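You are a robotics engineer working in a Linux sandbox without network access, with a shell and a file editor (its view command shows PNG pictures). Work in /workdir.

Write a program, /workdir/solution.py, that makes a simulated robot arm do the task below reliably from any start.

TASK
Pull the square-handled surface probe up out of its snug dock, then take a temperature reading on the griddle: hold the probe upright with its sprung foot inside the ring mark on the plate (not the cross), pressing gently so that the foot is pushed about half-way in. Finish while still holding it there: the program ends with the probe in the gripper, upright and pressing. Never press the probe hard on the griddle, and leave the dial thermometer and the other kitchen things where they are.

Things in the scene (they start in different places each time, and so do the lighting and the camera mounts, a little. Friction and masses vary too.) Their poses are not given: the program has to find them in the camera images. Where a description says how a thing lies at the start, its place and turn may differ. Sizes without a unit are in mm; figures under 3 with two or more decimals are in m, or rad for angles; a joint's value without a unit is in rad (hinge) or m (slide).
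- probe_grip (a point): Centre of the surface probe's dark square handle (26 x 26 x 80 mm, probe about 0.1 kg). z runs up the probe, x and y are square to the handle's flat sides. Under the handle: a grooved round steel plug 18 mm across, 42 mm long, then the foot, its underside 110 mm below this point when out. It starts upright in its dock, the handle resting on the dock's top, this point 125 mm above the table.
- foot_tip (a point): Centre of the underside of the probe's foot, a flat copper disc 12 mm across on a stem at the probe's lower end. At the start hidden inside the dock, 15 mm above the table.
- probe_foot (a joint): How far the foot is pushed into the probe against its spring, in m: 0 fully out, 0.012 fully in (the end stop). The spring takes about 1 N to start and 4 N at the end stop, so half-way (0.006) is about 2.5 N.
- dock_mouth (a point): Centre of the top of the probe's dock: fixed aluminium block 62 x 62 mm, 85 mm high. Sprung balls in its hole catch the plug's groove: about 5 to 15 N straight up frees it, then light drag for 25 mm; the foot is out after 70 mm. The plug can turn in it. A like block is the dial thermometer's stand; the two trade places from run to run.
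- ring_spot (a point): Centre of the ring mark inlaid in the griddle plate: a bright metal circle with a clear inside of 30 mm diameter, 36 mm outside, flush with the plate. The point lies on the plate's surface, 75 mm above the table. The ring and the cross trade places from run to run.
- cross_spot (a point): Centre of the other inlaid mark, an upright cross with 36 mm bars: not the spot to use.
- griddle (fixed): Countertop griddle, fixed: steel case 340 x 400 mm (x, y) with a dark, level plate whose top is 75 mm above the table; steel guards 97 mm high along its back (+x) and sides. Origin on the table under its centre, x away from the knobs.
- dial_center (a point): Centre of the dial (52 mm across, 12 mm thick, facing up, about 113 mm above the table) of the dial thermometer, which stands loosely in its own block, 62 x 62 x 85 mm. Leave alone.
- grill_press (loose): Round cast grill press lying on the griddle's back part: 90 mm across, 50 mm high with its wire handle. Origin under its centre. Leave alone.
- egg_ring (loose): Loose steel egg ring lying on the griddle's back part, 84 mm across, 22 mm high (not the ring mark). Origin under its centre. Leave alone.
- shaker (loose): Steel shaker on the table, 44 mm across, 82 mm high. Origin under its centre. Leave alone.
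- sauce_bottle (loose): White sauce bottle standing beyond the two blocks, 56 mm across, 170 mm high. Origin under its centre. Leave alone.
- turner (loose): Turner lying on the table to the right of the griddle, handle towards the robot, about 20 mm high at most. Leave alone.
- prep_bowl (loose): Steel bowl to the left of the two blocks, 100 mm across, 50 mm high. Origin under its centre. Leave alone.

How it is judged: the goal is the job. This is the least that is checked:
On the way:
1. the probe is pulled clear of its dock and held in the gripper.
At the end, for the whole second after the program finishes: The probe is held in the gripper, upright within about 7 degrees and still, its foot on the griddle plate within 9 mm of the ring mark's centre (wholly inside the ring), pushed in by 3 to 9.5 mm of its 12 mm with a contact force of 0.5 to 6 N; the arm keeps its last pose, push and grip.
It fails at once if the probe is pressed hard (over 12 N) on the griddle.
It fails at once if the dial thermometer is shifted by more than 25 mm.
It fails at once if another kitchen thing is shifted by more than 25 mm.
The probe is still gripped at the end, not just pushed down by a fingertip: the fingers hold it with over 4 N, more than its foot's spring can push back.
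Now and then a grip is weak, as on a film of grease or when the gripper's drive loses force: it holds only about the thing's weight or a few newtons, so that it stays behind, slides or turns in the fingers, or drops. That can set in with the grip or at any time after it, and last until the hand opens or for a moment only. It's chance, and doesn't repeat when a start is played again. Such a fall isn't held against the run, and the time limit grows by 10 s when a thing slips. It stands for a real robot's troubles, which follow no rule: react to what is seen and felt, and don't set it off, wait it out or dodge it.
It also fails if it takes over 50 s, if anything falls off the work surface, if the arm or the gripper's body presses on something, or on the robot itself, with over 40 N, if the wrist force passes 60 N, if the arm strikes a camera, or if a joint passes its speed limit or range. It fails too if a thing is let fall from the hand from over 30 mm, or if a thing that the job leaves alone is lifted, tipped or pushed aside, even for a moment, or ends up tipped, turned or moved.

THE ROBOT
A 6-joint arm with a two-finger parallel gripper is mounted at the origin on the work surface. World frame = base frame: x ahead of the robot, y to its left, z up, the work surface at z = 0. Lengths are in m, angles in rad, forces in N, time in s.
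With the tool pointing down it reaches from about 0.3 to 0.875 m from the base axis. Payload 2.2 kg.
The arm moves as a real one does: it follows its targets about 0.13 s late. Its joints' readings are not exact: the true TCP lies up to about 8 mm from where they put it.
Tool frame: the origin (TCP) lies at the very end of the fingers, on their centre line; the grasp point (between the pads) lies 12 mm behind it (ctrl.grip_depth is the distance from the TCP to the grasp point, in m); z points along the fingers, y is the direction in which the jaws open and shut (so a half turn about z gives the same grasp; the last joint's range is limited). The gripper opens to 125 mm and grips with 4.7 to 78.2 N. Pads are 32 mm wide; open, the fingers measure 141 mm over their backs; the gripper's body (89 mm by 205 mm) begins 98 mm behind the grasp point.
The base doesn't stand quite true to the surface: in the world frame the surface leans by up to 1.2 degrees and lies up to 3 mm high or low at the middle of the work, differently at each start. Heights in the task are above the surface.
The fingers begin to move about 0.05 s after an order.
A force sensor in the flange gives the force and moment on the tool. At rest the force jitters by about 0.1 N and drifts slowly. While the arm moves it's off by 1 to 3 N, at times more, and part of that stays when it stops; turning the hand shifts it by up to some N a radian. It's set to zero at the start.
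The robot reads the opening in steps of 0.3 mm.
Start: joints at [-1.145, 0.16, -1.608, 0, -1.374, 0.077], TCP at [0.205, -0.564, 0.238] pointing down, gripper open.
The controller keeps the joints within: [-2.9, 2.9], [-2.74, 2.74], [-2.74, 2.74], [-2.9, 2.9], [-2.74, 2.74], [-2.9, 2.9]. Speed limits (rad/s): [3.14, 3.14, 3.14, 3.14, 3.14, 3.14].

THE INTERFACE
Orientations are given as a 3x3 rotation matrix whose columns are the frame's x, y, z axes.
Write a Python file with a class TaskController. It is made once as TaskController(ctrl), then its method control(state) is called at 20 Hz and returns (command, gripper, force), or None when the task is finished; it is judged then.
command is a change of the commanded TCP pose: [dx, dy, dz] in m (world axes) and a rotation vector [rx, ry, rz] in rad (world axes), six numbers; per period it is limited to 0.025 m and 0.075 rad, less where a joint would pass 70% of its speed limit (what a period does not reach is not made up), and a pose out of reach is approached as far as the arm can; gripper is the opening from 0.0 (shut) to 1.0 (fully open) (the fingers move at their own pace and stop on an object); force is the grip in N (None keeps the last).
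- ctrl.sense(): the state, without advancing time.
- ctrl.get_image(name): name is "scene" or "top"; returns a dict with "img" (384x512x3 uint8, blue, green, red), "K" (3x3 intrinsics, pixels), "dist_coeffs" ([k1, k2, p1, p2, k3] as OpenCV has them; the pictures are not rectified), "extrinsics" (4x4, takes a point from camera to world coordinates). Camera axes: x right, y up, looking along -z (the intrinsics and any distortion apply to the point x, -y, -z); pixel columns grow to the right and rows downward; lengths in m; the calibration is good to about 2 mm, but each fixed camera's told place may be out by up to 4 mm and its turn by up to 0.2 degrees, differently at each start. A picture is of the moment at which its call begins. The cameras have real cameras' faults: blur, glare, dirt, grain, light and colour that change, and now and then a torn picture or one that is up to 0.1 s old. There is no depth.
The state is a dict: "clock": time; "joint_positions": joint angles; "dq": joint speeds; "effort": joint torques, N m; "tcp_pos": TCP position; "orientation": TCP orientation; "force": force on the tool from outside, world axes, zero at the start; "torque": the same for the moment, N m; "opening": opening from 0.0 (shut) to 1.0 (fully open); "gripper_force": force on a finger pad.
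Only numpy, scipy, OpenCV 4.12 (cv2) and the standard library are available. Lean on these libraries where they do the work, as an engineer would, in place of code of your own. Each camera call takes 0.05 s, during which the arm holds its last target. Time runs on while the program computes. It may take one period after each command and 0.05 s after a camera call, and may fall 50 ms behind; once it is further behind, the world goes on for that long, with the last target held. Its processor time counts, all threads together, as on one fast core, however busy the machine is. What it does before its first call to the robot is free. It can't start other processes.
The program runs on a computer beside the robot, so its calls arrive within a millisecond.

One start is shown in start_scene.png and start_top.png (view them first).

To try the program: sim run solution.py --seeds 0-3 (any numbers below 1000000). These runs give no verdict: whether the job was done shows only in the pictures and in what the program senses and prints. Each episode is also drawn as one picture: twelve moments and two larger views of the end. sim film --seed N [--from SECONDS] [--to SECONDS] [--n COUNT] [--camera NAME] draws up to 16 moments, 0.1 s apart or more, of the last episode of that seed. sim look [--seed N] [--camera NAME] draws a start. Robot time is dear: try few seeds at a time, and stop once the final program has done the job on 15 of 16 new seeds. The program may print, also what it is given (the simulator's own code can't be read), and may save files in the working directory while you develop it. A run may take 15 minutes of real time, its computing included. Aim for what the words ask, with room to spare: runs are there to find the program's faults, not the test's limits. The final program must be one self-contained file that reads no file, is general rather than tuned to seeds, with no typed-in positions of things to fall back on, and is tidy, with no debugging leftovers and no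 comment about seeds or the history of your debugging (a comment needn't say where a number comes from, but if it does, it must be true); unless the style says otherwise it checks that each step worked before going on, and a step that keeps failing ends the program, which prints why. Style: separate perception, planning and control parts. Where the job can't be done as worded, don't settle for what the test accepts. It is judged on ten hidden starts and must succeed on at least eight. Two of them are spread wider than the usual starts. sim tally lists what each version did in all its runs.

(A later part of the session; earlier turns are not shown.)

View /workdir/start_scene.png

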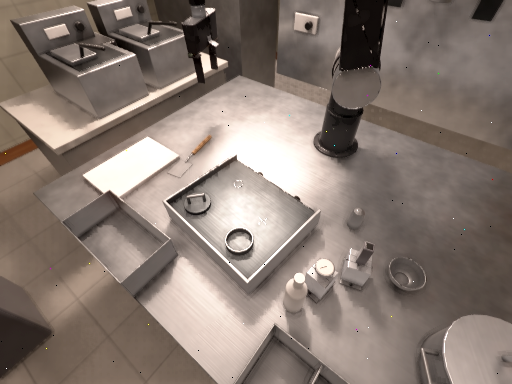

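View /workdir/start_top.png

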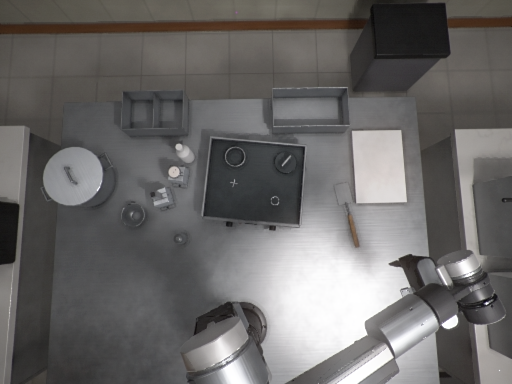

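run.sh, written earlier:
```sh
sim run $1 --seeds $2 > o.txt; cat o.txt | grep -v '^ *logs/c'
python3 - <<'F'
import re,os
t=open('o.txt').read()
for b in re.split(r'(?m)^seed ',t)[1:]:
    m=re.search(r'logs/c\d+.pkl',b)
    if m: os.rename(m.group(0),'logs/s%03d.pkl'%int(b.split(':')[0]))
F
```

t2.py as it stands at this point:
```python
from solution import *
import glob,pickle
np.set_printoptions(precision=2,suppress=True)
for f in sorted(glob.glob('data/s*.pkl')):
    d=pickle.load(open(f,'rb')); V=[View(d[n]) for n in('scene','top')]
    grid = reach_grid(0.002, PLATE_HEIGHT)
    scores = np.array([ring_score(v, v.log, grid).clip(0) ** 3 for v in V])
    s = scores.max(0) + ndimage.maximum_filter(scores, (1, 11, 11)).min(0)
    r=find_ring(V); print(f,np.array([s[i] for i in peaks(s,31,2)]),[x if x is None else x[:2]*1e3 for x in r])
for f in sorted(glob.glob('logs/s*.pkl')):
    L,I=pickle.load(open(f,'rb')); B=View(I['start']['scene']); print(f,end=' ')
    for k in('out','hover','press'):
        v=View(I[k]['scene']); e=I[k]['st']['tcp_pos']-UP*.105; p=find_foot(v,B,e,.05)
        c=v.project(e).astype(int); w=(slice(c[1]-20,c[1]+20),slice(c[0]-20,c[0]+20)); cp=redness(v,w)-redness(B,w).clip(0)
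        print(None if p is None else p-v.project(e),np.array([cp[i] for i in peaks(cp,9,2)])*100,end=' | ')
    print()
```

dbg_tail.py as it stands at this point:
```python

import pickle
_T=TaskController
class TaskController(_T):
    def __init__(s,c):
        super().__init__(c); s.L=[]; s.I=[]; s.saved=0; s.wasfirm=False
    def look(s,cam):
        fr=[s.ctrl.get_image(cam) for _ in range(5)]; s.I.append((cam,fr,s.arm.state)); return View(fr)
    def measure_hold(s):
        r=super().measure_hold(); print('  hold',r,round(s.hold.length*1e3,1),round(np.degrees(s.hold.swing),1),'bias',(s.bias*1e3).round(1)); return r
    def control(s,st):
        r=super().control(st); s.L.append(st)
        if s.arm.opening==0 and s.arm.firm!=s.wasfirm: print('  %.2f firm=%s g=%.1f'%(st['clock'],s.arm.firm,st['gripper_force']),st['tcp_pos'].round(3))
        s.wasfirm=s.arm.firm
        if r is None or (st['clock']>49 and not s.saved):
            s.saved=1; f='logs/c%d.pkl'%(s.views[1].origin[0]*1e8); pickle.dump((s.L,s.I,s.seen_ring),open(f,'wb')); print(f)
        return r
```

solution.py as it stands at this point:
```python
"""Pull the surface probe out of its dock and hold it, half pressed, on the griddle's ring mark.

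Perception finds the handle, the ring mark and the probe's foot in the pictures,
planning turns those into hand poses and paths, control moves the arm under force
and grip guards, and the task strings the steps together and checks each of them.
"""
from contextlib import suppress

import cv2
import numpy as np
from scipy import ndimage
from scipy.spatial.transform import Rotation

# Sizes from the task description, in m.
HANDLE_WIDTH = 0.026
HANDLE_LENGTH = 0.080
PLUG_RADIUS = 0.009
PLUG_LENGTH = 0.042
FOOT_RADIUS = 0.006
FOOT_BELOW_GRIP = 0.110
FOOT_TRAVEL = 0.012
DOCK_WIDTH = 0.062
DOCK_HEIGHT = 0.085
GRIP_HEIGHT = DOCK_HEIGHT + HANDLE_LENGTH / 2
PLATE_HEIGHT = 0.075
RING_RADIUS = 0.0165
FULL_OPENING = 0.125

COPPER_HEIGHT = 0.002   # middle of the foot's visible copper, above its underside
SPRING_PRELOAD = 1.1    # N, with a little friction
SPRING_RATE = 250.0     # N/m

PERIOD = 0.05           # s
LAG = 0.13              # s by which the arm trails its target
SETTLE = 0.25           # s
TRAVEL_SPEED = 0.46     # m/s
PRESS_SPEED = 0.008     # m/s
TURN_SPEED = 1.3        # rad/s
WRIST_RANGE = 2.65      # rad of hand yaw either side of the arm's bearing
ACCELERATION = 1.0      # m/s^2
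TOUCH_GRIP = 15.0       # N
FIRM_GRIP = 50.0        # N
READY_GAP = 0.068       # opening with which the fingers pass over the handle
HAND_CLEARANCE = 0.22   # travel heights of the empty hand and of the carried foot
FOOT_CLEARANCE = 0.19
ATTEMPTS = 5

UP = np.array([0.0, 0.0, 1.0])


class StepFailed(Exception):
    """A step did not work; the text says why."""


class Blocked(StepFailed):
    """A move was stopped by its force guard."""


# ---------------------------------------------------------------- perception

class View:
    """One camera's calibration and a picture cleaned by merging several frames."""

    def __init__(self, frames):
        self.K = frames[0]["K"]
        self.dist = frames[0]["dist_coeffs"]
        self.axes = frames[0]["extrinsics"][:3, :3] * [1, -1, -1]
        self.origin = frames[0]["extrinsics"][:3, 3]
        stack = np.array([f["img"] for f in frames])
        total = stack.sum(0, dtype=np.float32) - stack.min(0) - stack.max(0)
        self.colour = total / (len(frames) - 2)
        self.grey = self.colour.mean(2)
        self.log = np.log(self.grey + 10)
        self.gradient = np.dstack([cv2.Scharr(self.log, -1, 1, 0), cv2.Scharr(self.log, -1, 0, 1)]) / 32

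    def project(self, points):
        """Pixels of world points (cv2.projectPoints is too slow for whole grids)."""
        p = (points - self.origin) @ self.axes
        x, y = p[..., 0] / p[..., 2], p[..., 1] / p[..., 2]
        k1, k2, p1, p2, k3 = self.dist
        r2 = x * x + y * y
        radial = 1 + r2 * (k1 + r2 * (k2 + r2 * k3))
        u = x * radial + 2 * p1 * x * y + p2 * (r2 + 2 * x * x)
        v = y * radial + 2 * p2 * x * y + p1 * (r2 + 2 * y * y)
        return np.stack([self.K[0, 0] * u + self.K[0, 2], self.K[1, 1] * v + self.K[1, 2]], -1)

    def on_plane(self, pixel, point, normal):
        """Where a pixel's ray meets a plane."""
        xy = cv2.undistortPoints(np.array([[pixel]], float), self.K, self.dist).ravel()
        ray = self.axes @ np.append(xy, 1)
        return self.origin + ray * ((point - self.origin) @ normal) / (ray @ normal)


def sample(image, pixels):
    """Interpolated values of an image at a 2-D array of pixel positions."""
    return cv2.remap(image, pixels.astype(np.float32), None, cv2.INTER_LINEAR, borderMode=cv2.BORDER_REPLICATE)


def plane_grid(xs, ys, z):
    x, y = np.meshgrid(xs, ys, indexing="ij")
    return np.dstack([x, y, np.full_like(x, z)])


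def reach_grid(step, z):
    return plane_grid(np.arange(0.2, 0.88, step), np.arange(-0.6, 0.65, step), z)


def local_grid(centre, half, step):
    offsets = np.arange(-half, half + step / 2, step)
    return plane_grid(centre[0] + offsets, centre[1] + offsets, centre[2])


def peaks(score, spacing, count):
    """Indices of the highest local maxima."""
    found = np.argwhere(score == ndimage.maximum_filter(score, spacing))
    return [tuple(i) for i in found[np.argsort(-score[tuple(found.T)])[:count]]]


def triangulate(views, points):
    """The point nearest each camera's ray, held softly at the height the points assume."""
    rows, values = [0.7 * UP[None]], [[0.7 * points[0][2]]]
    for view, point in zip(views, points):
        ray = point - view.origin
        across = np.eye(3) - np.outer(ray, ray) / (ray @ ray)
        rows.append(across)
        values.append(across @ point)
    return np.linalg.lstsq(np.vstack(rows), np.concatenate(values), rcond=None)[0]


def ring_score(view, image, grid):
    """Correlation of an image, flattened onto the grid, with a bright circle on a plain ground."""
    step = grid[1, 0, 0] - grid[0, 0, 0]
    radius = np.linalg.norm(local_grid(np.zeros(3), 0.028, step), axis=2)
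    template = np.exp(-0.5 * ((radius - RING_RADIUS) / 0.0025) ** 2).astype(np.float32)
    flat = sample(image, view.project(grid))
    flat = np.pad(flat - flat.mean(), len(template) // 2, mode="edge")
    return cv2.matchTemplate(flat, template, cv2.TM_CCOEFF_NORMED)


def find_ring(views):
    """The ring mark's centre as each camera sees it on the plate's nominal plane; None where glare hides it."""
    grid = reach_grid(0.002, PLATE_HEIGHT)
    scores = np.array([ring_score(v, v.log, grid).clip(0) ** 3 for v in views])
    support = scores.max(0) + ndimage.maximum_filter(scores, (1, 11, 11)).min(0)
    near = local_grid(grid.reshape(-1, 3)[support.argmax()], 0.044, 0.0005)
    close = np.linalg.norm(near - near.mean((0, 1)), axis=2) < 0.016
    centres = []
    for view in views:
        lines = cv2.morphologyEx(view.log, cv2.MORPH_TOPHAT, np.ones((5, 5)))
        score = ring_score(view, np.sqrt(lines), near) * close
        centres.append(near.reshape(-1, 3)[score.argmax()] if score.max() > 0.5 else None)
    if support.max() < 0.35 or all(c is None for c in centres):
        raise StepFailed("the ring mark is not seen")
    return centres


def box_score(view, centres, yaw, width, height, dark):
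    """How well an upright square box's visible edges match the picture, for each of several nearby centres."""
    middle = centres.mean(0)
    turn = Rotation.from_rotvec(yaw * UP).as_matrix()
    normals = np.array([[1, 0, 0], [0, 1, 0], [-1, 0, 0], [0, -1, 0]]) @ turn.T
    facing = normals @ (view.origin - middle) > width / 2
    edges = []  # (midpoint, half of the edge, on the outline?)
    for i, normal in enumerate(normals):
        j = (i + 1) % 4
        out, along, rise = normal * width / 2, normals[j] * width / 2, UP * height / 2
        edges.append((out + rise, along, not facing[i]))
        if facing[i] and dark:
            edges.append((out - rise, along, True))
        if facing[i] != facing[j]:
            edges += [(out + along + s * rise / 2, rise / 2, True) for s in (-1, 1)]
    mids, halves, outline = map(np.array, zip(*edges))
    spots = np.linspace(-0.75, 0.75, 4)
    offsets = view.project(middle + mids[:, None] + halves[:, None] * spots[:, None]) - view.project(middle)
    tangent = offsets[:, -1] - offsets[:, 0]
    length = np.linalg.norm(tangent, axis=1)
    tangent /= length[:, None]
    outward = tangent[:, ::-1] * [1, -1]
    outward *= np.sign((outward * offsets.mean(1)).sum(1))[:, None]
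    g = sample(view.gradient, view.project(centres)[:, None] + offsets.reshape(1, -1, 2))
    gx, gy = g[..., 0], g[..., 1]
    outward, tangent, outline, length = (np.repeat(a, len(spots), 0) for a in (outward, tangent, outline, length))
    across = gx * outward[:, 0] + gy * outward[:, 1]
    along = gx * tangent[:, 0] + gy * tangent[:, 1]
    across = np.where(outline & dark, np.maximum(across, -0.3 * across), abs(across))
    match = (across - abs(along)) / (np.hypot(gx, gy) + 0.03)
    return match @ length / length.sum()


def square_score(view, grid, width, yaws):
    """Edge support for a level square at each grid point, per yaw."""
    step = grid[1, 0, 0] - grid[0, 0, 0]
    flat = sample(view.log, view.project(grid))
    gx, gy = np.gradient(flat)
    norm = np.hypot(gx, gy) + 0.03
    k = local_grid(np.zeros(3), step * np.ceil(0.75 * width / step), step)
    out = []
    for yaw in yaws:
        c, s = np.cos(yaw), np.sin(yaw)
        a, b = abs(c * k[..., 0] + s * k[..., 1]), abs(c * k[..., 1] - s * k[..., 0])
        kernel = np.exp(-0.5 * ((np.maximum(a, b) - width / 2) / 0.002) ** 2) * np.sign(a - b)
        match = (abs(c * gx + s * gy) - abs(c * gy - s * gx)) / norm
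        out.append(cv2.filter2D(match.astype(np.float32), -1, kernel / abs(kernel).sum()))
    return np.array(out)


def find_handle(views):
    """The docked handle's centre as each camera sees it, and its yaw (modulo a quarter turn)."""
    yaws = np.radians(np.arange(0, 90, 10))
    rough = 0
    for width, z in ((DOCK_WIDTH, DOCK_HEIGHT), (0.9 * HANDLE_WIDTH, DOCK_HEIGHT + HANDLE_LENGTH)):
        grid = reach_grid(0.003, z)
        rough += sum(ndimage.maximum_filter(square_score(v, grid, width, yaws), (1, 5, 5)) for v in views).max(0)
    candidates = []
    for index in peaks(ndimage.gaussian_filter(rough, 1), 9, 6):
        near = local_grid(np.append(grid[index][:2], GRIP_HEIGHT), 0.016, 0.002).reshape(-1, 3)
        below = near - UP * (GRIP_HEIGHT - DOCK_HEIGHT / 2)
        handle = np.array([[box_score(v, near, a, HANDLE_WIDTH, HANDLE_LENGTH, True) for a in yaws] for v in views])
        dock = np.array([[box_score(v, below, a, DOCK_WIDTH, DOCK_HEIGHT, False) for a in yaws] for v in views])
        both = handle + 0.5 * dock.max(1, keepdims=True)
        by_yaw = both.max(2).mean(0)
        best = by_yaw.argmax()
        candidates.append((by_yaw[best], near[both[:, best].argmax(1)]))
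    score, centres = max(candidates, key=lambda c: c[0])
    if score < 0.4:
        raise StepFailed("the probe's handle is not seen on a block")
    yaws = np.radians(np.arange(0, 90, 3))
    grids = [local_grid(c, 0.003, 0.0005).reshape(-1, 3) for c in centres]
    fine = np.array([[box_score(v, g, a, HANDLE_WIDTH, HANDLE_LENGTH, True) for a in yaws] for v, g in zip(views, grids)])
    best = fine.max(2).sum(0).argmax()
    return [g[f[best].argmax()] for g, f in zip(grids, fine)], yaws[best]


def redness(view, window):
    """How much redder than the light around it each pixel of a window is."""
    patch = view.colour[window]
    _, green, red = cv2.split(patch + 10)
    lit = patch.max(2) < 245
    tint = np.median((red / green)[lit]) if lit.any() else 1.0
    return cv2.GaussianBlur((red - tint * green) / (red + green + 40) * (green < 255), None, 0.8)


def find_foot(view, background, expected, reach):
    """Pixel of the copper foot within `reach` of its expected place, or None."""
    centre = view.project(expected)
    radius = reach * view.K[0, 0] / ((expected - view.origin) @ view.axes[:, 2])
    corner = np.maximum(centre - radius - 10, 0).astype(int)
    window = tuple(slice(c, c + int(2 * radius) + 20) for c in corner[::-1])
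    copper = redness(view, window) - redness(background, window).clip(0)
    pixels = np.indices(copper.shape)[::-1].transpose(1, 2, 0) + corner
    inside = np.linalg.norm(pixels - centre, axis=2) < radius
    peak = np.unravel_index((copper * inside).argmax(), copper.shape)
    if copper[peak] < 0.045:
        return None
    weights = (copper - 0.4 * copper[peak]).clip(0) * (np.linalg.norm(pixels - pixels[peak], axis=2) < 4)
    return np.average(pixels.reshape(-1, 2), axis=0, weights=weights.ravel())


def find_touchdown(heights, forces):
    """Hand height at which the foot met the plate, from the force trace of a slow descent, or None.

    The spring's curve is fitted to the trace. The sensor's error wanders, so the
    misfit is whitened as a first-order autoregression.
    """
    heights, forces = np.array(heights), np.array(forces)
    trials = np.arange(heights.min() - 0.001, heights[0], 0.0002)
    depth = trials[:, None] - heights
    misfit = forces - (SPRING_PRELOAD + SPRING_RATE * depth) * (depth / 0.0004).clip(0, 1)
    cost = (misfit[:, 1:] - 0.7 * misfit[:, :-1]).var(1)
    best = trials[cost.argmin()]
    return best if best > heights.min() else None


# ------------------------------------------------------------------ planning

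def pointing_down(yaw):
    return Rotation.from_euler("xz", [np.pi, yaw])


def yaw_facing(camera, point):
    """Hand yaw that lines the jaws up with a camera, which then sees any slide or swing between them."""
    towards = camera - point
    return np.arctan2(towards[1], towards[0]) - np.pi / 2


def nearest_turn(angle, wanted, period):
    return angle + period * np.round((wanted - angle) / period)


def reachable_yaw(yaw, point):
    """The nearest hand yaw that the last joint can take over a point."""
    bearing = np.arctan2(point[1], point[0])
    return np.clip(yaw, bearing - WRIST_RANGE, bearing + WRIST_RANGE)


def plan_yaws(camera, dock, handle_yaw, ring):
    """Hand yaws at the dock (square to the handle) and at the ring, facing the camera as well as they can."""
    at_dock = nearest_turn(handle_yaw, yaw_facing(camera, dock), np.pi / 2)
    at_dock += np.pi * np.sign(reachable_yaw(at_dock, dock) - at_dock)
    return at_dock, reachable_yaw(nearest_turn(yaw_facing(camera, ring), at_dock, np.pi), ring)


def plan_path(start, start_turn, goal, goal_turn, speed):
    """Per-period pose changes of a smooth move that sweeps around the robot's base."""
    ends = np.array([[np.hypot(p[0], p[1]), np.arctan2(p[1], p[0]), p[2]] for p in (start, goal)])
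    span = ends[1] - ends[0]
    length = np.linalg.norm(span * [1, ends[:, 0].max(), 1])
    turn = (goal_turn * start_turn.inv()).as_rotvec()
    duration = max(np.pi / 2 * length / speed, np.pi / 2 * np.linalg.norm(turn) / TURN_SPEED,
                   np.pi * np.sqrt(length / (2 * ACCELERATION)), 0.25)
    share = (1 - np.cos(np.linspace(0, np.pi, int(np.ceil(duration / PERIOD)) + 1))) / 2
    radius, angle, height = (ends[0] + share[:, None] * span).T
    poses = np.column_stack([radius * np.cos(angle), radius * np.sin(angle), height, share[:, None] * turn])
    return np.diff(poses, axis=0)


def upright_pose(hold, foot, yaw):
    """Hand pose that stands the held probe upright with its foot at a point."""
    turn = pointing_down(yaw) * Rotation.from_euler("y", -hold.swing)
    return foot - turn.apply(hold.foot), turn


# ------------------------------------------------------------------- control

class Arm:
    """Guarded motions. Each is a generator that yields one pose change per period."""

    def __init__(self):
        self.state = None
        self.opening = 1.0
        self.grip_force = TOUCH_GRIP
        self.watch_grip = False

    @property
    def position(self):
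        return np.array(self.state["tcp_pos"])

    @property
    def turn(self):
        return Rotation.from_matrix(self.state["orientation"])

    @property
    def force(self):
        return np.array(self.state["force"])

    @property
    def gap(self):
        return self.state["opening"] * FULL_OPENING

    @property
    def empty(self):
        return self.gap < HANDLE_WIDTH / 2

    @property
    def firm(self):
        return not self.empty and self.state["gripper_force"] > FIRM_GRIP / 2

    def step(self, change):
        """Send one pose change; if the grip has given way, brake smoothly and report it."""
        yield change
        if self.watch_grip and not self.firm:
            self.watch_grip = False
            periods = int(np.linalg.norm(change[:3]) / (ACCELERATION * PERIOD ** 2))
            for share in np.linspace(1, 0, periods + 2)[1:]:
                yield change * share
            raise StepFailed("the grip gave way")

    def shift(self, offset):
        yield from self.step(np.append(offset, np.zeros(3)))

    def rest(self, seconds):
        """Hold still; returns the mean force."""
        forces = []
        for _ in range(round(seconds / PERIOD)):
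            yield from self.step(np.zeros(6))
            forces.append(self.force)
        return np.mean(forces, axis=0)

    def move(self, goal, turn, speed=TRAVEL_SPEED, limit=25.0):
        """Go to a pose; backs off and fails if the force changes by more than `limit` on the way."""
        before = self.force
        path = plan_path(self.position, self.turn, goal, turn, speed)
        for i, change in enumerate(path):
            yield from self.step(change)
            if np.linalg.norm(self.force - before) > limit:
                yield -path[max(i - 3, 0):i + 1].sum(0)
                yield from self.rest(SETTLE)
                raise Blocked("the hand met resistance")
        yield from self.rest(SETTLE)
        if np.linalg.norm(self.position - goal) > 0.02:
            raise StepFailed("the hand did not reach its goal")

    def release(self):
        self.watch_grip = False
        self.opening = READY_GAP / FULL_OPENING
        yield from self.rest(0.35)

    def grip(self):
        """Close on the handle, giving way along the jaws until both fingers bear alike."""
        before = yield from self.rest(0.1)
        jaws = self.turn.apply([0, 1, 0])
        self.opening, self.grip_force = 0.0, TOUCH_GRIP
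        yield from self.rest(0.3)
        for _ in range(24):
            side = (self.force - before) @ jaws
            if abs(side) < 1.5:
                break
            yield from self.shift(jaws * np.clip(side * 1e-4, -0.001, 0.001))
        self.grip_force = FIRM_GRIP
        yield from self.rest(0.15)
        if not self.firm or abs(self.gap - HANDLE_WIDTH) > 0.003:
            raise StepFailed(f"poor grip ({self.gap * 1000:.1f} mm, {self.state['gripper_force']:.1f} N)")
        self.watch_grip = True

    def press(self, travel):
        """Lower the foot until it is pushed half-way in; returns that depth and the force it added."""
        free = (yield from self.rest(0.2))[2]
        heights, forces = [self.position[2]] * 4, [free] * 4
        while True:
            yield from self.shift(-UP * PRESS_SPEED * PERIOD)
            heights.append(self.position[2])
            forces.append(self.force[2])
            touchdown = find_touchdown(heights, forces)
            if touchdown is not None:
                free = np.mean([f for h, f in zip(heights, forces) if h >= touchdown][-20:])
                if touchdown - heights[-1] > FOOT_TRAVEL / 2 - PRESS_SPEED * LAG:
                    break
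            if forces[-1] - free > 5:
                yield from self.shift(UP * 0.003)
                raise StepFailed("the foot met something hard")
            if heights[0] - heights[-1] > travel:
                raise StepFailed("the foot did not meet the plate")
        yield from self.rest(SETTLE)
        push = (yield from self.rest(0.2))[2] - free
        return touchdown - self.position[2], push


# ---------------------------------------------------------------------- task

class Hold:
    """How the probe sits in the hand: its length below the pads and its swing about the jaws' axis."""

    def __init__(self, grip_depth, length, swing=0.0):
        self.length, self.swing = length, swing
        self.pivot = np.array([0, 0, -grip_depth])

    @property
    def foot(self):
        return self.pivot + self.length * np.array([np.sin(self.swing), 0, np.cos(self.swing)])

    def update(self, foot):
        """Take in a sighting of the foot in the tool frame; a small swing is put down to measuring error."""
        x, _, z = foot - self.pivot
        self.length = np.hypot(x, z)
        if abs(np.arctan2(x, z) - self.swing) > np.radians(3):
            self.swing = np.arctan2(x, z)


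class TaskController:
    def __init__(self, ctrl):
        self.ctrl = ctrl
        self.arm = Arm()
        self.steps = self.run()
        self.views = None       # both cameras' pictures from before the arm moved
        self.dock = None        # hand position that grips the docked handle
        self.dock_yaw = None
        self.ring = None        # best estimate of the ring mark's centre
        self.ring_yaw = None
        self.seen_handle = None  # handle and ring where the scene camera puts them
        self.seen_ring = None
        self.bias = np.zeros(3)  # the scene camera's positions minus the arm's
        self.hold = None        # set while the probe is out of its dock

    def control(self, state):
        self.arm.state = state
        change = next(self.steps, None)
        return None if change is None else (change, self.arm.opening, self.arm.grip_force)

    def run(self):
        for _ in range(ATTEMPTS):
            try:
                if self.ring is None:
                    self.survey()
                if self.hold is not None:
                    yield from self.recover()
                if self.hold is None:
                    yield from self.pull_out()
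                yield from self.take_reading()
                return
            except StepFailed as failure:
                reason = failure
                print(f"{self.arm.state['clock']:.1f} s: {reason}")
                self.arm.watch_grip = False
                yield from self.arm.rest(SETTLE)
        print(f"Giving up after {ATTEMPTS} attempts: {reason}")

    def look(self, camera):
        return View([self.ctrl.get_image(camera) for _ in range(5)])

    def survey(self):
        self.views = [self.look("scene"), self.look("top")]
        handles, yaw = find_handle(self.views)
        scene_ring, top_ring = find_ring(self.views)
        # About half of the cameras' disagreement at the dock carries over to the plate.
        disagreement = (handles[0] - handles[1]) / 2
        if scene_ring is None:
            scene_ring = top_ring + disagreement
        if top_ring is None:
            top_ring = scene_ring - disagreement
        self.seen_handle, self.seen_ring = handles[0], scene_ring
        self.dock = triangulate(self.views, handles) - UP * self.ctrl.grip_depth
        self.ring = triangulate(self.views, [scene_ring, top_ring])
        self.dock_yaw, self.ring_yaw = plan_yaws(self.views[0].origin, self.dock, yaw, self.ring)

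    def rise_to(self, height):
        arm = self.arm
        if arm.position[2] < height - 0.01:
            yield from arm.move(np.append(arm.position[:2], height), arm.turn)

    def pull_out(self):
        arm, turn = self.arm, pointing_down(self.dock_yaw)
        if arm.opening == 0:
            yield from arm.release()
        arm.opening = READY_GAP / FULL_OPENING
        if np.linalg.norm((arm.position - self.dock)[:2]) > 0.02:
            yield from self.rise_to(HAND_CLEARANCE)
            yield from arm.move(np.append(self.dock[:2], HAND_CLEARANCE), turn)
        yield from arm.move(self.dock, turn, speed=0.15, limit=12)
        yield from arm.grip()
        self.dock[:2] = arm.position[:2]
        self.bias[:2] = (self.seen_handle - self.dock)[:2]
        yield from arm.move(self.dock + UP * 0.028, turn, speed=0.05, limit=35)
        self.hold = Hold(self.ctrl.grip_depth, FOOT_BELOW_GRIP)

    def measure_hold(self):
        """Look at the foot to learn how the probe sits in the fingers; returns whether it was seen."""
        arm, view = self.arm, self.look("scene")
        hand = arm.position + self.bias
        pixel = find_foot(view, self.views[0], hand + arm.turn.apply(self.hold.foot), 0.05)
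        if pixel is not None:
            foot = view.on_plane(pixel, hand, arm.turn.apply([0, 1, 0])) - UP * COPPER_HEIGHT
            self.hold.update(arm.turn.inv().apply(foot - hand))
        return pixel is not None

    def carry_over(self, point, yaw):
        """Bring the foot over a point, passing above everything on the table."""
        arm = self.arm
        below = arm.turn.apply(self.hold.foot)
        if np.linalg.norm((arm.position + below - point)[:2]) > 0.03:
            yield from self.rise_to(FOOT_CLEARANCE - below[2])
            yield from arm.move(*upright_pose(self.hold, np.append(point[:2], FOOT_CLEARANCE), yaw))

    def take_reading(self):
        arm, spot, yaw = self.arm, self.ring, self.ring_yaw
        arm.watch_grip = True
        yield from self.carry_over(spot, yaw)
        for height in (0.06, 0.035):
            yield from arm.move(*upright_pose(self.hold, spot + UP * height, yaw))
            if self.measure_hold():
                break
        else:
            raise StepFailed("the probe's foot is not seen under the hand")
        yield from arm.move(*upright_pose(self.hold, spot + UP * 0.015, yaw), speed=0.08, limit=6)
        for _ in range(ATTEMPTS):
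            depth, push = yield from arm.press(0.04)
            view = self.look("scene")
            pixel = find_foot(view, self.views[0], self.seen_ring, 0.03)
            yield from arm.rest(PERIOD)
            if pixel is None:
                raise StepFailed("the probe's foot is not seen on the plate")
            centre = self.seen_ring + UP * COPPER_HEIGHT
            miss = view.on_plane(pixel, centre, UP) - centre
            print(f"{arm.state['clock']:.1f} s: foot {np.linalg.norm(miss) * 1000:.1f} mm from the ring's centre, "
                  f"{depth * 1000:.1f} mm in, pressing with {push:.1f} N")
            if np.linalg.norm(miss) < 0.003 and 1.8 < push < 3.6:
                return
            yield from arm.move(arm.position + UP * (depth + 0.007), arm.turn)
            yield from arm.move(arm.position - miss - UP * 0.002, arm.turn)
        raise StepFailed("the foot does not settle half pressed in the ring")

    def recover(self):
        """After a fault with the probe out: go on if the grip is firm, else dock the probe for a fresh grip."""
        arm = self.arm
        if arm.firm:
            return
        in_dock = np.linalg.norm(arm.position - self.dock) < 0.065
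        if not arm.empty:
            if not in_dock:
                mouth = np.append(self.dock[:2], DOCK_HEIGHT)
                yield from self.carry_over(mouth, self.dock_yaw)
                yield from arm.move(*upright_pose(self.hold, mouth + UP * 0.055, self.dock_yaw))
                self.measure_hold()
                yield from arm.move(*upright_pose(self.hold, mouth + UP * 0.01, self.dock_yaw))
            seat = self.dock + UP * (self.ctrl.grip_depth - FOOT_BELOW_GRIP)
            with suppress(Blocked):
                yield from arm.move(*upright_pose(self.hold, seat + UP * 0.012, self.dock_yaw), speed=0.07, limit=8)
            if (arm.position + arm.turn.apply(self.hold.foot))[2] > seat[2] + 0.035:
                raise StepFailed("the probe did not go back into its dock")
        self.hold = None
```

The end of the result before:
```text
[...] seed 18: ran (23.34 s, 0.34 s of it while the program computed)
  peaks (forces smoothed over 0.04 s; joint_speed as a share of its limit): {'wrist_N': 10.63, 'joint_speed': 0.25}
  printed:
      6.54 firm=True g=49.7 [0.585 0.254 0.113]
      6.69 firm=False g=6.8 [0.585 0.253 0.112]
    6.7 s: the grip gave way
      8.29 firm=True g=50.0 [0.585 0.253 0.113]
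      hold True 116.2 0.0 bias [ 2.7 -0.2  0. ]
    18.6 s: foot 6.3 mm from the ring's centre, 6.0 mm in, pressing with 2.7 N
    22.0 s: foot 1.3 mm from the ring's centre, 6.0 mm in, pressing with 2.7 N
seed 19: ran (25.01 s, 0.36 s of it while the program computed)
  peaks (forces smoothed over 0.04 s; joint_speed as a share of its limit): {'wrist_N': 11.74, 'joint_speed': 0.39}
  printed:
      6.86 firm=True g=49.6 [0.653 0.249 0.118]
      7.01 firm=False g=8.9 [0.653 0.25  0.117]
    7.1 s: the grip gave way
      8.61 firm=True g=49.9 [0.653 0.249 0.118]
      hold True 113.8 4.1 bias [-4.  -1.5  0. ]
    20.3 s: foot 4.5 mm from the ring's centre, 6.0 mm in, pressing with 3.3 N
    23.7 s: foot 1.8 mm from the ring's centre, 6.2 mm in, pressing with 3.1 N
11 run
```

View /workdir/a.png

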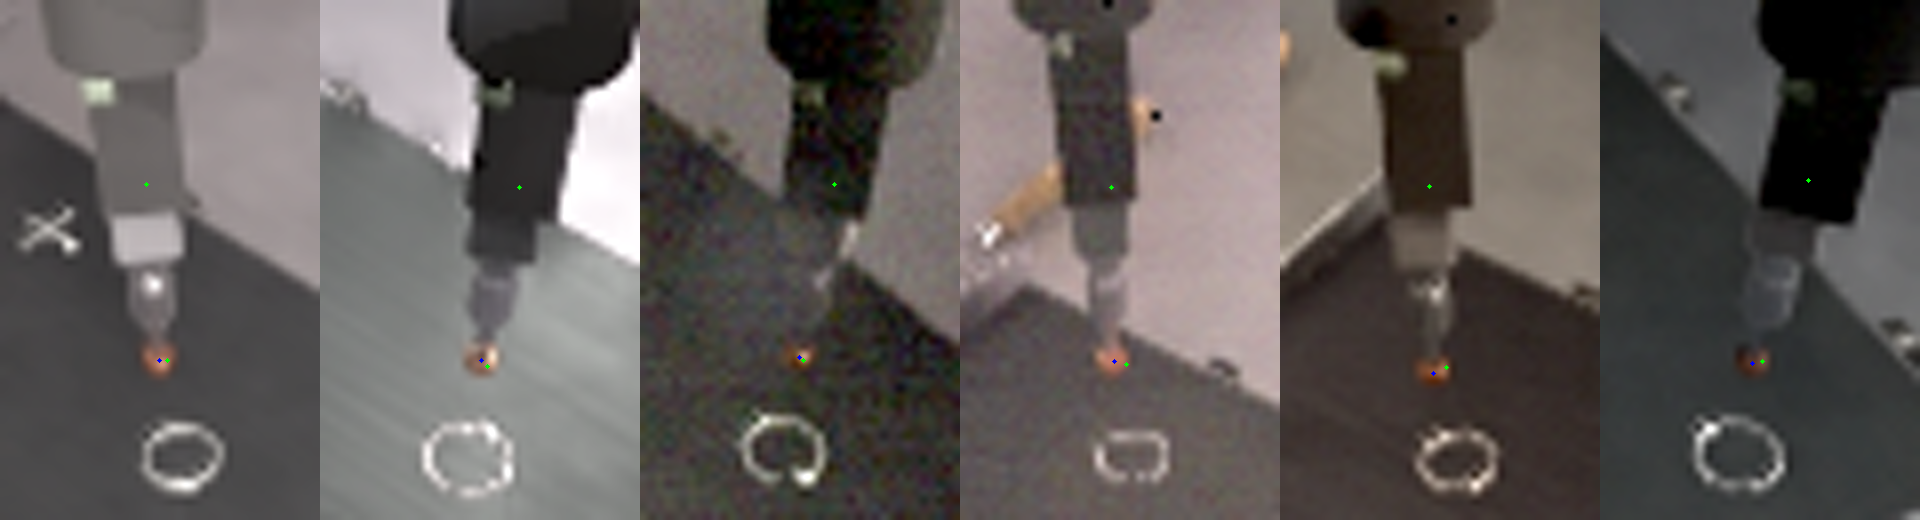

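```bash
cd /workdir; python3 - <<'E'
p=open('solution.py').read()
p=p.replace('''def find_touchdown(''','''def find_swing(view, foot, turn):
    """The held probe's angle about the jaws' axis, from its outline above the foot; None if unclear."""
    swings = np.radians(np.arange(-30, 30.1, 0.5))
    rise = np.concatenate([np.linspace(0.040, 0.060, 6), np.linspace(0.066, 0.082, 8)])
    scores = []
    for swing in swings:
        x, y, down = (turn * Rotation.from_euler("y", swing)).as_matrix().T
        side = np.cross(down, foot - view.origin)
        side /= np.linalg.norm(side)
        half = np.where(rise < 0.063, PLUG_RADIUS, HANDLE_WIDTH / 2 * (abs(side @ x) + abs(side @ y)))
        pixels = view.project(np.array([foot - np.outer(rise, down) + s * np.outer(half, side) for s in (-1, 1)]))
        tangent = (pixels[:, -1] - pixels[:, 0]).sum(0)
        tangent /= np.linalg.norm(tangent)
        g = sample(view.gradient, pixels)
        match = (abs(g @ [tangent[1], -tangent[0]]) - abs(g @ tangent)) / (np.linalg.norm(g, axis=2) + 0.08)
        scores.append(match.mean())
    scores = ndimage.gaussian_filter1d(scores, 1)
    SC.append(scores)
    return swings[scores.argmax()] if scores.max() > 0.15 else None


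def find_touchdown(''',1)+'SC=[]\n'
open('s2.py','w').write(p)
from s2 import *
import pickle,glob
T=[]
for f in sorted(glob.glob('logs/s*.pkl')):
    L,I,r=pickle.load(open(f,'rb')); B=View(I[0][1]); print(f,end=' ')
    for k,(c,fr,st) in enumerate(I[2:]):
        v=View(fr); R=Rotation.from_matrix(st['orientation']); e=st['tcp_pos']+R.apply([0,0,.0985])
        px=find_foot(v,B,e,.05); foot=v.on_plane(px,e,R.apply([0,1,0]))-UP*.002
        s=find_swing(v,foot,R); sc=SC[-1]
        print(None if s is None else round(np.degrees(s),1),np.round([sc[i] for i in peaks(sc,9,2)],2),end=' | ')
        if k==0:
            p=np.round(v.project(e)).astype(int)-[17,45]
            im=v.colour[p[1]:p[1]+65,p[0]:p[0]+35]; im=cv2.resize(((im/im.max())**.7*255).astype(np.uint8),None,fx=6,fy=6,interpolation=cv2.INTER_CUBIC)
            for q,c in((v.project(e),(0,255,0)),(v.project(foot+UP*.066),(0,255,0)),(v.project(foot+UP*.082),(0,255,0)),(px,(255,0,0))): cv2.circle(im,tuple(((q-p+.5)*6).astype(int)),2,c,-1)
            T.append(im)
    print()
T.append(T[0]*0)
cv2.imwrite('a.png',np.vstack([np.hstack(T[:9]),np.hstack(T[9:18])]))
E
```

View /workdir/a.png

```text
logs/s003.pkl 1.0 [0.63 0.28] | 1.0 [0.43 0.17] | 1.0 [0.43 0.15] | 
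logs/s004.pkl 0.0 [0.47 0.25] | 0.5 [0.3  0.21] | 
logs/s005.pkl -3.0 [0.2  0.11] | 3.5 [0.19 0.17] | 26.5 [0.24 0.12] | 24.0 [0.28 0.17] | 
logs/s006.pkl 0.0 [0.56 0.21] | 0.5 [0.22 0.14] | 
logs/s007.pkl -0.5 [0.61 0.12] | 1.0 [0.38 0.21] | 1.0 [0.42 0.21] | 
logs/s008.pkl -4.0 [0.44 0.26] | -21.0 [0.36 0.36] | 
logs/s009.pkl 0.0 [0.43 0.11] | -0.5 [0.26 0.07] | 2.0 [0.32 0.1 ] | 
logs/s010.pkl -1.0 [0.49 0.17] | -20.0 [0.19 0.17] | -19.0 [0.21 0.17] | 
logs/s011.pkl 0.5 [0.66 0.26] | 1.5 [0.51 0.38] | -0.5 [0.52 0.34] | 
logs/s012.pkl 3.0 [0.3  0.24] | -17.5 [0.16 0.16] | 1.5 [0.2  0.16] | 
logs/s013.pkl 1.0 [0.33 0.14] | -21.5 [0.25 0.1 ] | -20.5 [0.29 0.1 ] | 
logs/s014.pkl 1.0 [0.27 0.07] | -1.5 [0.29 0.17] | None [0.12 0.08] | 
logs/s015.pkl -2.0 [0.53 0.25] | -18.5 [0.15 0.15] | -24.0 [0.2  0.15] | 
logs/s016.pkl 1.5 [0.44 0.28] | 2.0 [0.21 0.12] | 2.0 [0.3  0.15] | 
logs/s017.pkl -0.5 [0.29 0.15] | 3.5 [0.19 0.04] | None [0.13 0.05] | 
logs/s018.pkl -1.0 [0.31 0.16] | None [0.11 0.07] | None [0.1 0.1] | 
logs/s019.pkl 0.0 [0.68 0.21] | 1.5 [0.48 0.26] | 2.0 [0.37 0.23] |
```

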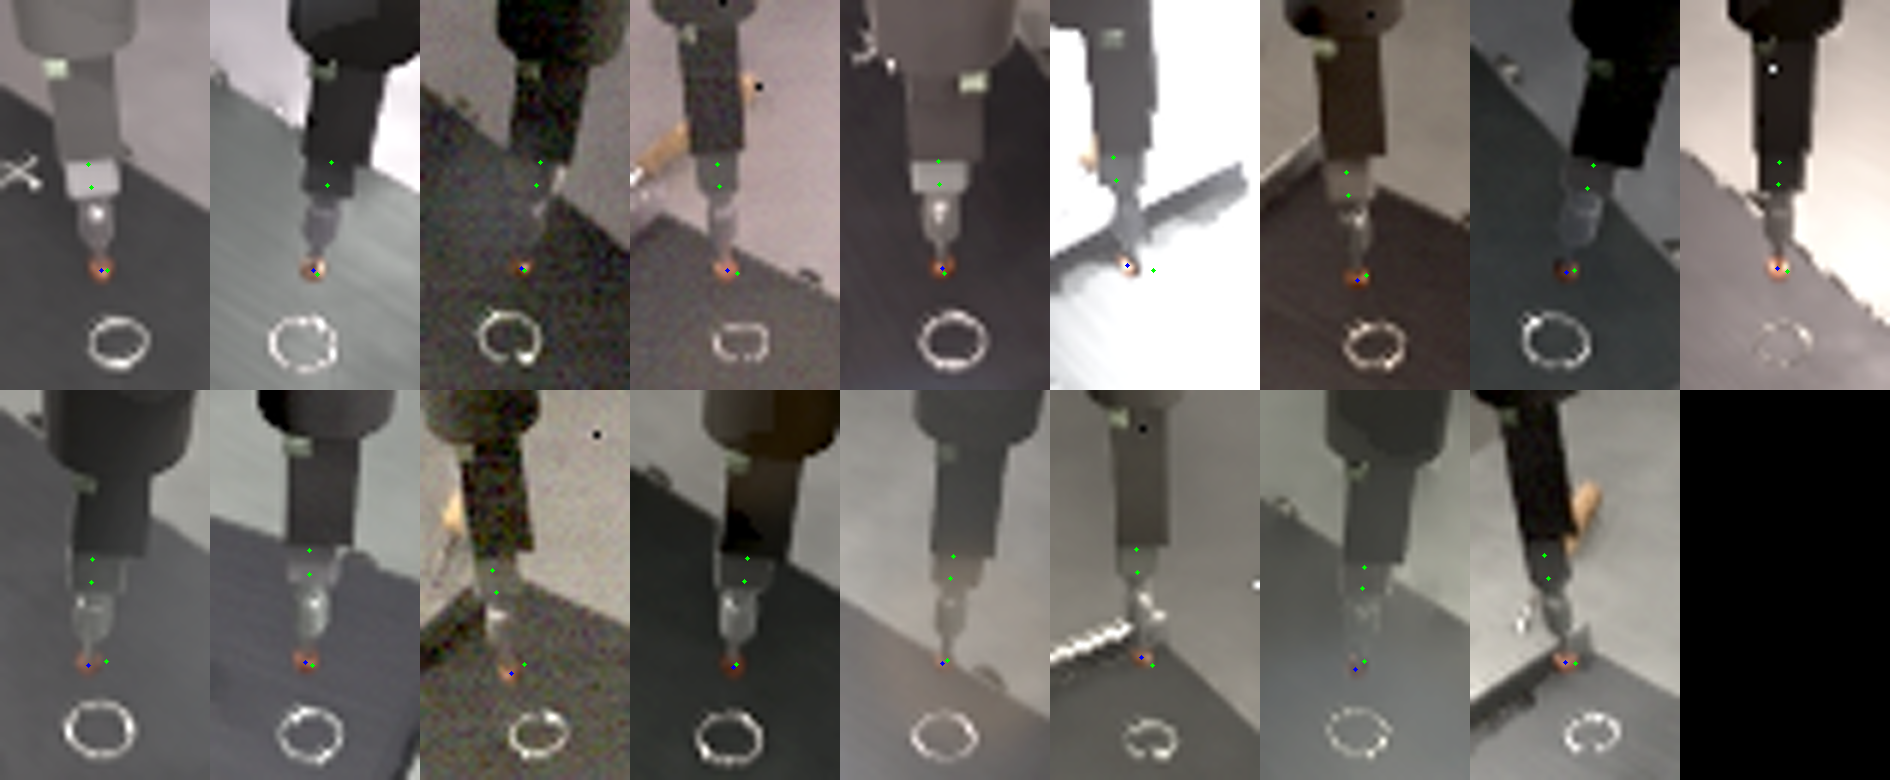

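```bash
cd /workdir; python3 - <<'E'
p=open('s2.py').read().replace('    SC.append(scores)\n','').replace('SC=[]\n','')
p=p.replace('''def find_swing(view, foot, turn):
    """The held probe's angle about the jaws' axis, from its outline above the foot; None if unclear."""
    swings = np.radians(np.arange(-30, 30.1, 0.5))''','''def find_swing(view, foot, turn, guess):
    """The held probe's angle about the jaws' axis, near a guess, from its outline above the foot."""
    swings = guess + np.radians(np.linspace(-8, 8, 33))''')
p=p.replace('''    scores = ndimage.gaussian_filter1d(scores, 1)
    return swings[scores.argmax()] if scores.max() > 0.15 else None
''','''    return swings[ndimage.gaussian_filter1d(scores, 1).argmax()]


def find_hold(view, background, pads, turn, hold):
    """How the probe sits between pads at a known place, given how it sat before; None if it is not seen."""
    pixel = find_foot(view, background, pads + turn.apply(hold.foot), 0.05)
    if pixel is None:
        return None
    foot = view.on_plane(pixel, pads, turn.apply([0, 1, 0])) - UP * COPPER_HEIGHT
    in_hand = turn.inv().apply(foot - pads)
    by_offset = np.arctan2(in_hand[0], in_hand[2])
    by_outline = find_swing(view, foot, turn, by_offset)
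    # Either measure alone can be a few degrees out, so a swing counts only when both show it.
    swung = by_offset * by_outline > 0 and min(abs(by_offset), abs(by_outline)) > np.radians(4.5)
    return Hold(in_hand, (by_offset + 2 * by_outline) / 3 if swung else 0.0)
''')
p=p.replace('''class View:''','''class Hold(NamedTuple):
    """How the probe sits in the hand."""
    foot: np.ndarray    # from the grasp point, in tool axes
    swing: float        # about the jaws' axis


class Layout(NamedTuple):
    """Where things stand at the start."""
    handle: np.ndarray
    handle_yaw: float
    ring: np.ndarray
    seen_handle: np.ndarray     # the same two points as the scene camera alone places them
    seen_ring: np.ndarray


class View:''').replace('from contextlib import suppress\n','from contextlib import suppress\nfrom typing import NamedTuple\n')
p=p.replace('''def redness(''','''def find_layout(scene, top):
    views = [scene, top]
    handles, yaw = find_handle(views)
    scene_ring, top_ring = find_ring(views)
    # About half of the cameras' disagreement at the dock carries over to the plate.
    disagreement = (handles[0] - handles[1]) / 2
    if scene_ring is None:
        scene_ring = top_ring + disagreement
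    if top_ring is None:
        top_ring = scene_ring - disagreement
    handle, ring = triangulate(views, handles), triangulate(views, [scene_ring, top_ring])
    return Layout(handle, yaw, ring, scene.on_plane(scene.project(handles[0]), handle, UP),
                  scene.on_plane(scene.project(scene_ring), ring, UP))


def redness(''',1)
p=p.replace('''    """Guarded motions. Each is a generator that yields one pose change per period."""

    def __init__(self):
''','''    """Guarded motions of the grasp point. Each is a generator that yields one pose change per period."""

    def __init__(self, grip_depth):
        self.tip = np.array([0, 0, grip_depth])
''').replace('''return np.array(self.state["tcp_pos"])''','''return self.state["tcp_pos"] - self.turn.apply(self.tip)''')
p=p.replace('plan_path(self.position, self.turn, goal, turn, speed)','plan_path(self.state["tcp_pos"], self.turn, goal + turn.apply(self.tip), turn, speed)')
p=p.replace('HAND_CLEARANCE = 0.22','HAND_CLEARANCE = 0.23')
p=p[:p.index('class Hold:')]+'''class TaskController:
    def __init__(self, ctrl):
        self.ctrl = ctrl
        self.arm = Arm(ctrl.grip_depth)
        self.steps = self.run()
        self.background = None  # the scene camera's view before the arm moved
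        self.layout = None
        self.dock_yaw = self.ring_yaw = None
        self.docked = None      # the docked handle's centre, by the arm's own reckoning
        self.hold = None        # set while the probe is free of its dock's catch

    def control(self, state):
        self.arm.state = state
        change = next(self.steps, None)
        return None if change is None else (change, self.arm.opening, self.arm.grip_force)

    def run(self):
        for _ in range(ATTEMPTS):
            try:
                if self.layout is None:
                    self.survey()
                if self.hold is not None and not self.arm.firm:
                    yield from self.recover()
                if self.hold is None:
                    yield from self.pull_out()
                yield from self.approach_ring()
                yield from self.take_reading()
                return
            except ProbeLost as loss:
                self.report(f"giving up: {loss}")
                return
            except StepFailed as failure:
                reason = str(failure)
                self.report(reason)
                self.arm.watch_grip = False
                yield from self.arm.rest(SETTLE)
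        self.report(f"giving up after {ATTEMPTS} attempts: {reason}")

    def report(self, text):
        print(f"{self.arm.state['clock']:.1f} s: {text}")

    def look(self, camera):
        return View([self.ctrl.get_image(camera) for _ in range(5)])

    def survey(self):
        self.background = self.look("scene")
        self.layout = layout = find_layout(self.background, self.look("top"))
        self.docked = layout.handle
        self.dock_yaw, self.ring_yaw = plan_yaws(self.background.origin, layout.handle, layout.handle_yaw, layout.ring)

    def check_hold(self):
        """Look at how the probe sits in the fingers; returns whether it was seen."""
        pads = self.arm.position + self.layout.seen_handle - self.docked
        hold = find_hold(self.look("scene"), self.background, pads, self.arm.turn, self.hold)
        self.hold = hold or self.hold
        return hold is not None

    def rise_to(self, height):
        arm = self.arm
        if arm.position[2] < height - 0.01:
            yield from arm.move(np.append(arm.position[:2], height), arm.turn)

    def place_foot(self, point, yaw, **guards):
        yield from self.arm.move(*upright_pose(self.hold, point, yaw), **guards)

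    def foot_position(self):
        return self.arm.position + self.arm.turn.apply(self.hold.foot)

    def carry_over(self, point, yaw):
        """Bring the foot over a point, passing above everything on the table."""
        foot = self.foot_position()
        if np.linalg.norm((foot - point)[:2]) > 0.03:
            yield from self.rise_to(self.arm.position[2] + FOOT_CLEARANCE - foot[2])
            yield from self.place_foot(np.append(point[:2], FOOT_CLEARANCE), yaw)

    def pull_out(self):
        """Take a fresh grip on the docked handle and pull it free of the catch."""
        arm, turn = self.arm, pointing_down(self.dock_yaw)
        yield from arm.release()
        if np.linalg.norm((arm.position - self.docked)[:2]) > 0.02:
            yield from self.rise_to(HAND_CLEARANCE)
            yield from arm.move(np.append(self.docked[:2], HAND_CLEARANCE), turn)
        yield from arm.move(self.docked, turn, speed=0.15, limit=12)
        yield from arm.grip()
        self.docked = np.append(arm.position[:2], self.docked[2])
        yield from arm.move(self.docked + UP * 0.028, turn, speed=0.05, limit=35)
        self.hold = Hold(np.array([0, 0, FOOT_BELOW_GRIP]), 0.0)

    def approach_ring(self):
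        """Carry the probe to the griddle, check how it hangs, and stop just above the ring."""
        self.arm.watch_grip = True
        ring = self.layout.seen_ring + self.docked - self.layout.seen_handle
        yield from self.carry_over(ring, self.ring_yaw)
        for height in (0.07, 0.04):
            yield from self.place_foot(ring + UP * height, self.ring_yaw)
            if self.check_hold():
                yield from self.place_foot(ring + UP * 0.018, self.ring_yaw, speed=0.08, limit=6)
                return
        raise StepFailed("the probe's foot is not seen under the hand")

    def take_reading(self):
        """Press, look where the foot landed, and set it down anew until it is centred and half in."""
        arm, centre = self.arm, self.layout.seen_ring + UP * COPPER_HEIGHT
        for _ in range(ATTEMPTS):
            depth, push = yield from arm.press(0.045)
            view = self.look("scene")
            pixel = find_foot(view, self.background, centre, 0.03)
            yield from arm.rest(PERIOD)
            if pixel is None:
                raise StepFailed("the probe's foot is not seen on the plate")
            miss = view.on_plane(pixel, centre, UP) - centre
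            self.report(f"foot {np.linalg.norm(miss) * 1000:.1f} mm from the ring's centre, "
                        f"{depth * 1000:.1f} mm in, pressing with {push:.1f} N")
            if np.linalg.norm(miss) < 0.003 and 1.8 < push < 3.6:
                return
            yield from arm.move(arm.position + UP * (depth + 0.008), arm.turn)
            yield from arm.move(arm.position - miss - UP * 0.002, arm.turn)
        raise StepFailed("the foot does not settle half pressed in the ring")

    def recover(self):
        """The grip has given way: get the probe back into its dock, where it can be gripped anew."""
        if not self.arm.empty:
            yield from self.put_back()
        if self.arm.empty:
            yield from self.check_docked()
        self.hold = None

    def put_back(self):
        """Lower the weakly held probe into its dock; stops early if it drops on the way."""
        arm, yaw = self.arm, self.dock_yaw
        seat = self.docked - UP * FOOT_BELOW_GRIP
        mouth = self.docked - UP * HANDLE_LENGTH / 2
        if np.linalg.norm(self.foot_position() - seat) > mouth[2] - seat[2]:
            yield from self.carry_over(mouth, yaw)
            if arm.empty:
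                return
            yield from self.place_foot(mouth + UP * 0.055, yaw)
            self.check_hold()
            yield from self.place_foot(mouth + UP * 0.012, yaw)
            if self.check_hold():
                yield from self.place_foot(mouth + UP * 0.008, yaw)
        with suppress(Blocked):
            yield from self.place_foot(seat + UP * 0.012, yaw, speed=0.06, limit=8)
        if self.foot_position()[2] > seat[2] + 0.035:
            yield from self.place_foot(mouth + UP * 0.02, yaw)
            raise StepFailed("the probe did not go back into its dock")

    def check_docked(self):
        """The hand is empty: move it out of the cameras' way and see whether the probe stands in its dock."""
        yield from self.rise_to(HAND_CLEARANCE)
        yield from self.arm.move(np.append(self.layout.ring[:2], HAND_CLEARANCE), pointing_down(self.ring_yaw))
        for _ in range(2):
            with suppress(StepFailed):
                handles, _ = find_handle([self.look("scene"), self.look("top")])
                if np.linalg.norm(handles[0] - self.layout.seen_handle) < 0.035:
                    return
        raise ProbeLost("the probe fell from the hand and does not stand in its dock")
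'''
p=p.replace('''force guard."""
''','''force guard."""


class ProbeLost(Exception):
    """The probe is neither in the hand nor in its dock."""
''',1)
open('solution.py','w').write(p)
E
cat > dbg_tail.py <<'E'

import pickle
_T=TaskController
INJ=None
class TaskController(_T):
    def __init__(s,c):
        super().__init__(c); s.L=[]; s.I=[]; s.saved=0; s.wasfirm=False; s.inj=0
    def look(s,cam):
        fr=[s.ctrl.get_image(cam) for _ in range(5)]; s.I.append((cam,fr,s.arm.state)); return View(fr)
    def check_hold(s):
        r=super().check_hold(); print('  hold',r,(s.hold.foot*1e3).round(1),round(np.degrees(s.hold.swing),1)); return r
    def control(s,st):
        r=super().control(st); s.L.append(st)
        if s.arm.opening==0 and s.arm.firm!=s.wasfirm: print('  %.2f firm=%s g=%.1f'%(st['clock'],s.arm.firm,st['gripper_force']),st['tcp_pos'].round(3))
        s.wasfirm=s.arm.firm
        if r is None or (st['clock']>49 and not s.saved):
            s.saved=1; f='logs/c%d.pkl'%(s.background.origin[0]*1e8); pickle.dump((s.L,s.I,s.layout.seen_ring),open(f,'wb')); print(f)
        if INJ and r is not None:
            if s.inj==0 and st['clock']>INJ: s.inj=1
            if s.inj==1 and r[1]>0: s.inj=2
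            if s.inj==1: r=(r[0],r[1],4.7)
        return r
E
cat solution.py dbg_tail.py > dbg.py; sed 's/^INJ=None/INJ=14/' dbg.py > inj.py; bash run.sh inj.py 7,8,12,16,19 | grep -v drawn
```

```text
seed 7: ran (36.41 s, 0.41 s of it while the program computed)
  peaks (forces smoothed over 0.04 s; joint_speed as a share of its limit): {'wrist_N': 10.29, 'joint_speed': 0.58}
  printed:
      8.11 firm=True g=49.7 [0.567 0.368 0.116]
      hold True [ -6.2  -0.  109. ] 0.0
      14.06 firm=False g=4.7 [ 0.58  -0.064  0.233]
    14.2 s: the grip gave way
      hold True [ -0.3  -0.  105.6] 0.0
      hold True [  0.7   0.  106.9] 0.0
      23.46 firm=True g=49.9 [0.568 0.367 0.116]
      hold True [-1.9 -0.  80.2] 0.0
    35.1 s: foot 2.8 mm from the ring's centre, 6.0 mm in, pressing with 2.5 N
seed 8: ran (36.91 s, 0.41 s of it while the program computed)
  peaks (forces smoothed over 0.04 s; joint_speed as a share of its limit): {'wrist_N': 8.23, 'joint_speed': 0.56}
  printed:
      7.36 firm=True g=50.0 [0.38  0.332 0.112]
      hold True [-13.1  -0.  107.2] 0.0
      14.06 firm=False g=4.7 [ 0.542 -0.198  0.204]
    14.2 s: the grip gave way
      hold True [ -3.3  -0.  112.3] 0.0
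      hold True [ -3.5  -0.  115. ] 0.0
      23.51 firm=True g=49.1 [0.38  0.333 0.112]
      hold True [-11.1  -0.   86.5] 0.0
    35.6 s: foot 2.3 mm from the ring's centre, 6.0 mm in, pressing with 2.6 N
seed 12: ran (34.93 s, 0.38 s of it while the program computed)
  peaks (forces smoothed over 0.04 s; joint_speed as a share of its limit): {'wrist_N': 10.69, 'joint_speed': 0.53}
  printed:
      7.58 firm=True g=49.8 [0.501 0.369 0.112]
      hold True [  5.1   0.  114.3] 0.0
      14.07 firm=False g=4.7 [0.591 0.05  0.197]
    14.1 s: the grip gave way
      hold True [  3.3   0.  113.7] 0.0
      hold True [  2.9   0.  117.6] 0.0
      22.73 firm=True g=49.7 [0.5   0.37  0.112]
      hold True [ 8.3  0.  86.9] 7.1
    33.6 s: foot 2.3 mm from the ring's centre, 6.0 mm in, pressing with 1.9 N
seed 16: ran (34.89 s, 0.34 s of it while the program computed)
  peaks (forces smoothed over 0.04 s; joint_speed as a share of its limit): {'wrist_N': 10.0, 'joint_speed': 0.47}
  printed:
      7.44 firm=True g=49.8 [0.428 0.272 0.108]
      hold True [  3.   -0.  108.1] 0.0
      14.09 firm=False g=4.7 [ 0.457 -0.001  0.186]
    14.1 s: the grip gave way
      hold True [  2.4   0.  108.1] 0.0
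      hold True [  1.3  -0.  108.6] 0.0
      22.54 firm=True g=49.9 [0.428 0.272 0.109]
      24.24 firm=False g=11.1 [0.428 0.272 0.183]
      24.29 firm=True g=50.0 [0.428 0.272 0.196]
    24.5 s: the grip gave way
      hold True [ 3.  -0.  85.7] 0.0
    33.6 s: foot 1.0 mm from the ring's centre, 6.4 mm in, pressing with 2.6 N
seed 19: stopped at 60.00 s: out of time (60.0 s, 0.33 s of it while the program computed)
  peaks (forces smoothed over 0.04 s; joint_speed as a share of its limit): {'wrist_N': 9.81, 'joint_speed': 0.39}
  printed:
    7.5 s: poor grip (25.9 mm, 4.0 N)
      9.03 firm=True g=49.7 [0.653 0.248 0.117]
      14.07 firm=False g=4.7 [ 0.493 -0.362  0.289]
    14.1 s: the grip gave way
      hold True [-1.000e-01  0.000e+00  1.144e+02] 0.0
      hold True [ -1.1  -0.  116.1] 0.0
      22.77 firm=True g=48.9 [0.653 0.249 0.118]
      hold True [ 4.7  0.  84.5] 0.0
    35.2 s: foot 5.0 mm from the ring's centre, 6.0 mm in, pressing with 2.5 N
    38.8 s: foot 3.7 mm from the ring's centre, 6.2 mm in, pressing with 2.6 N
    42.4 s: foot 3.1 mm from the ring's centre, 6.0 mm in, pressing with 2.7 N
    45.9 s: foot 3.1 mm from the ring's centre, 6.1 mm in, pressing with 3.0 N
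    49.2 s: foot 3.0 mm from the ring's centre, 6.1 mm in, pressing with 2.4 N
    50.3 s: the foot does not settle half pressed in the ring
      hold True [21.   0.  83.8] 13.1
    57.8 s: foot 5.1 mm from the ring's centre, 6.0 mm in, pressing with 3.2 N
5 run
```

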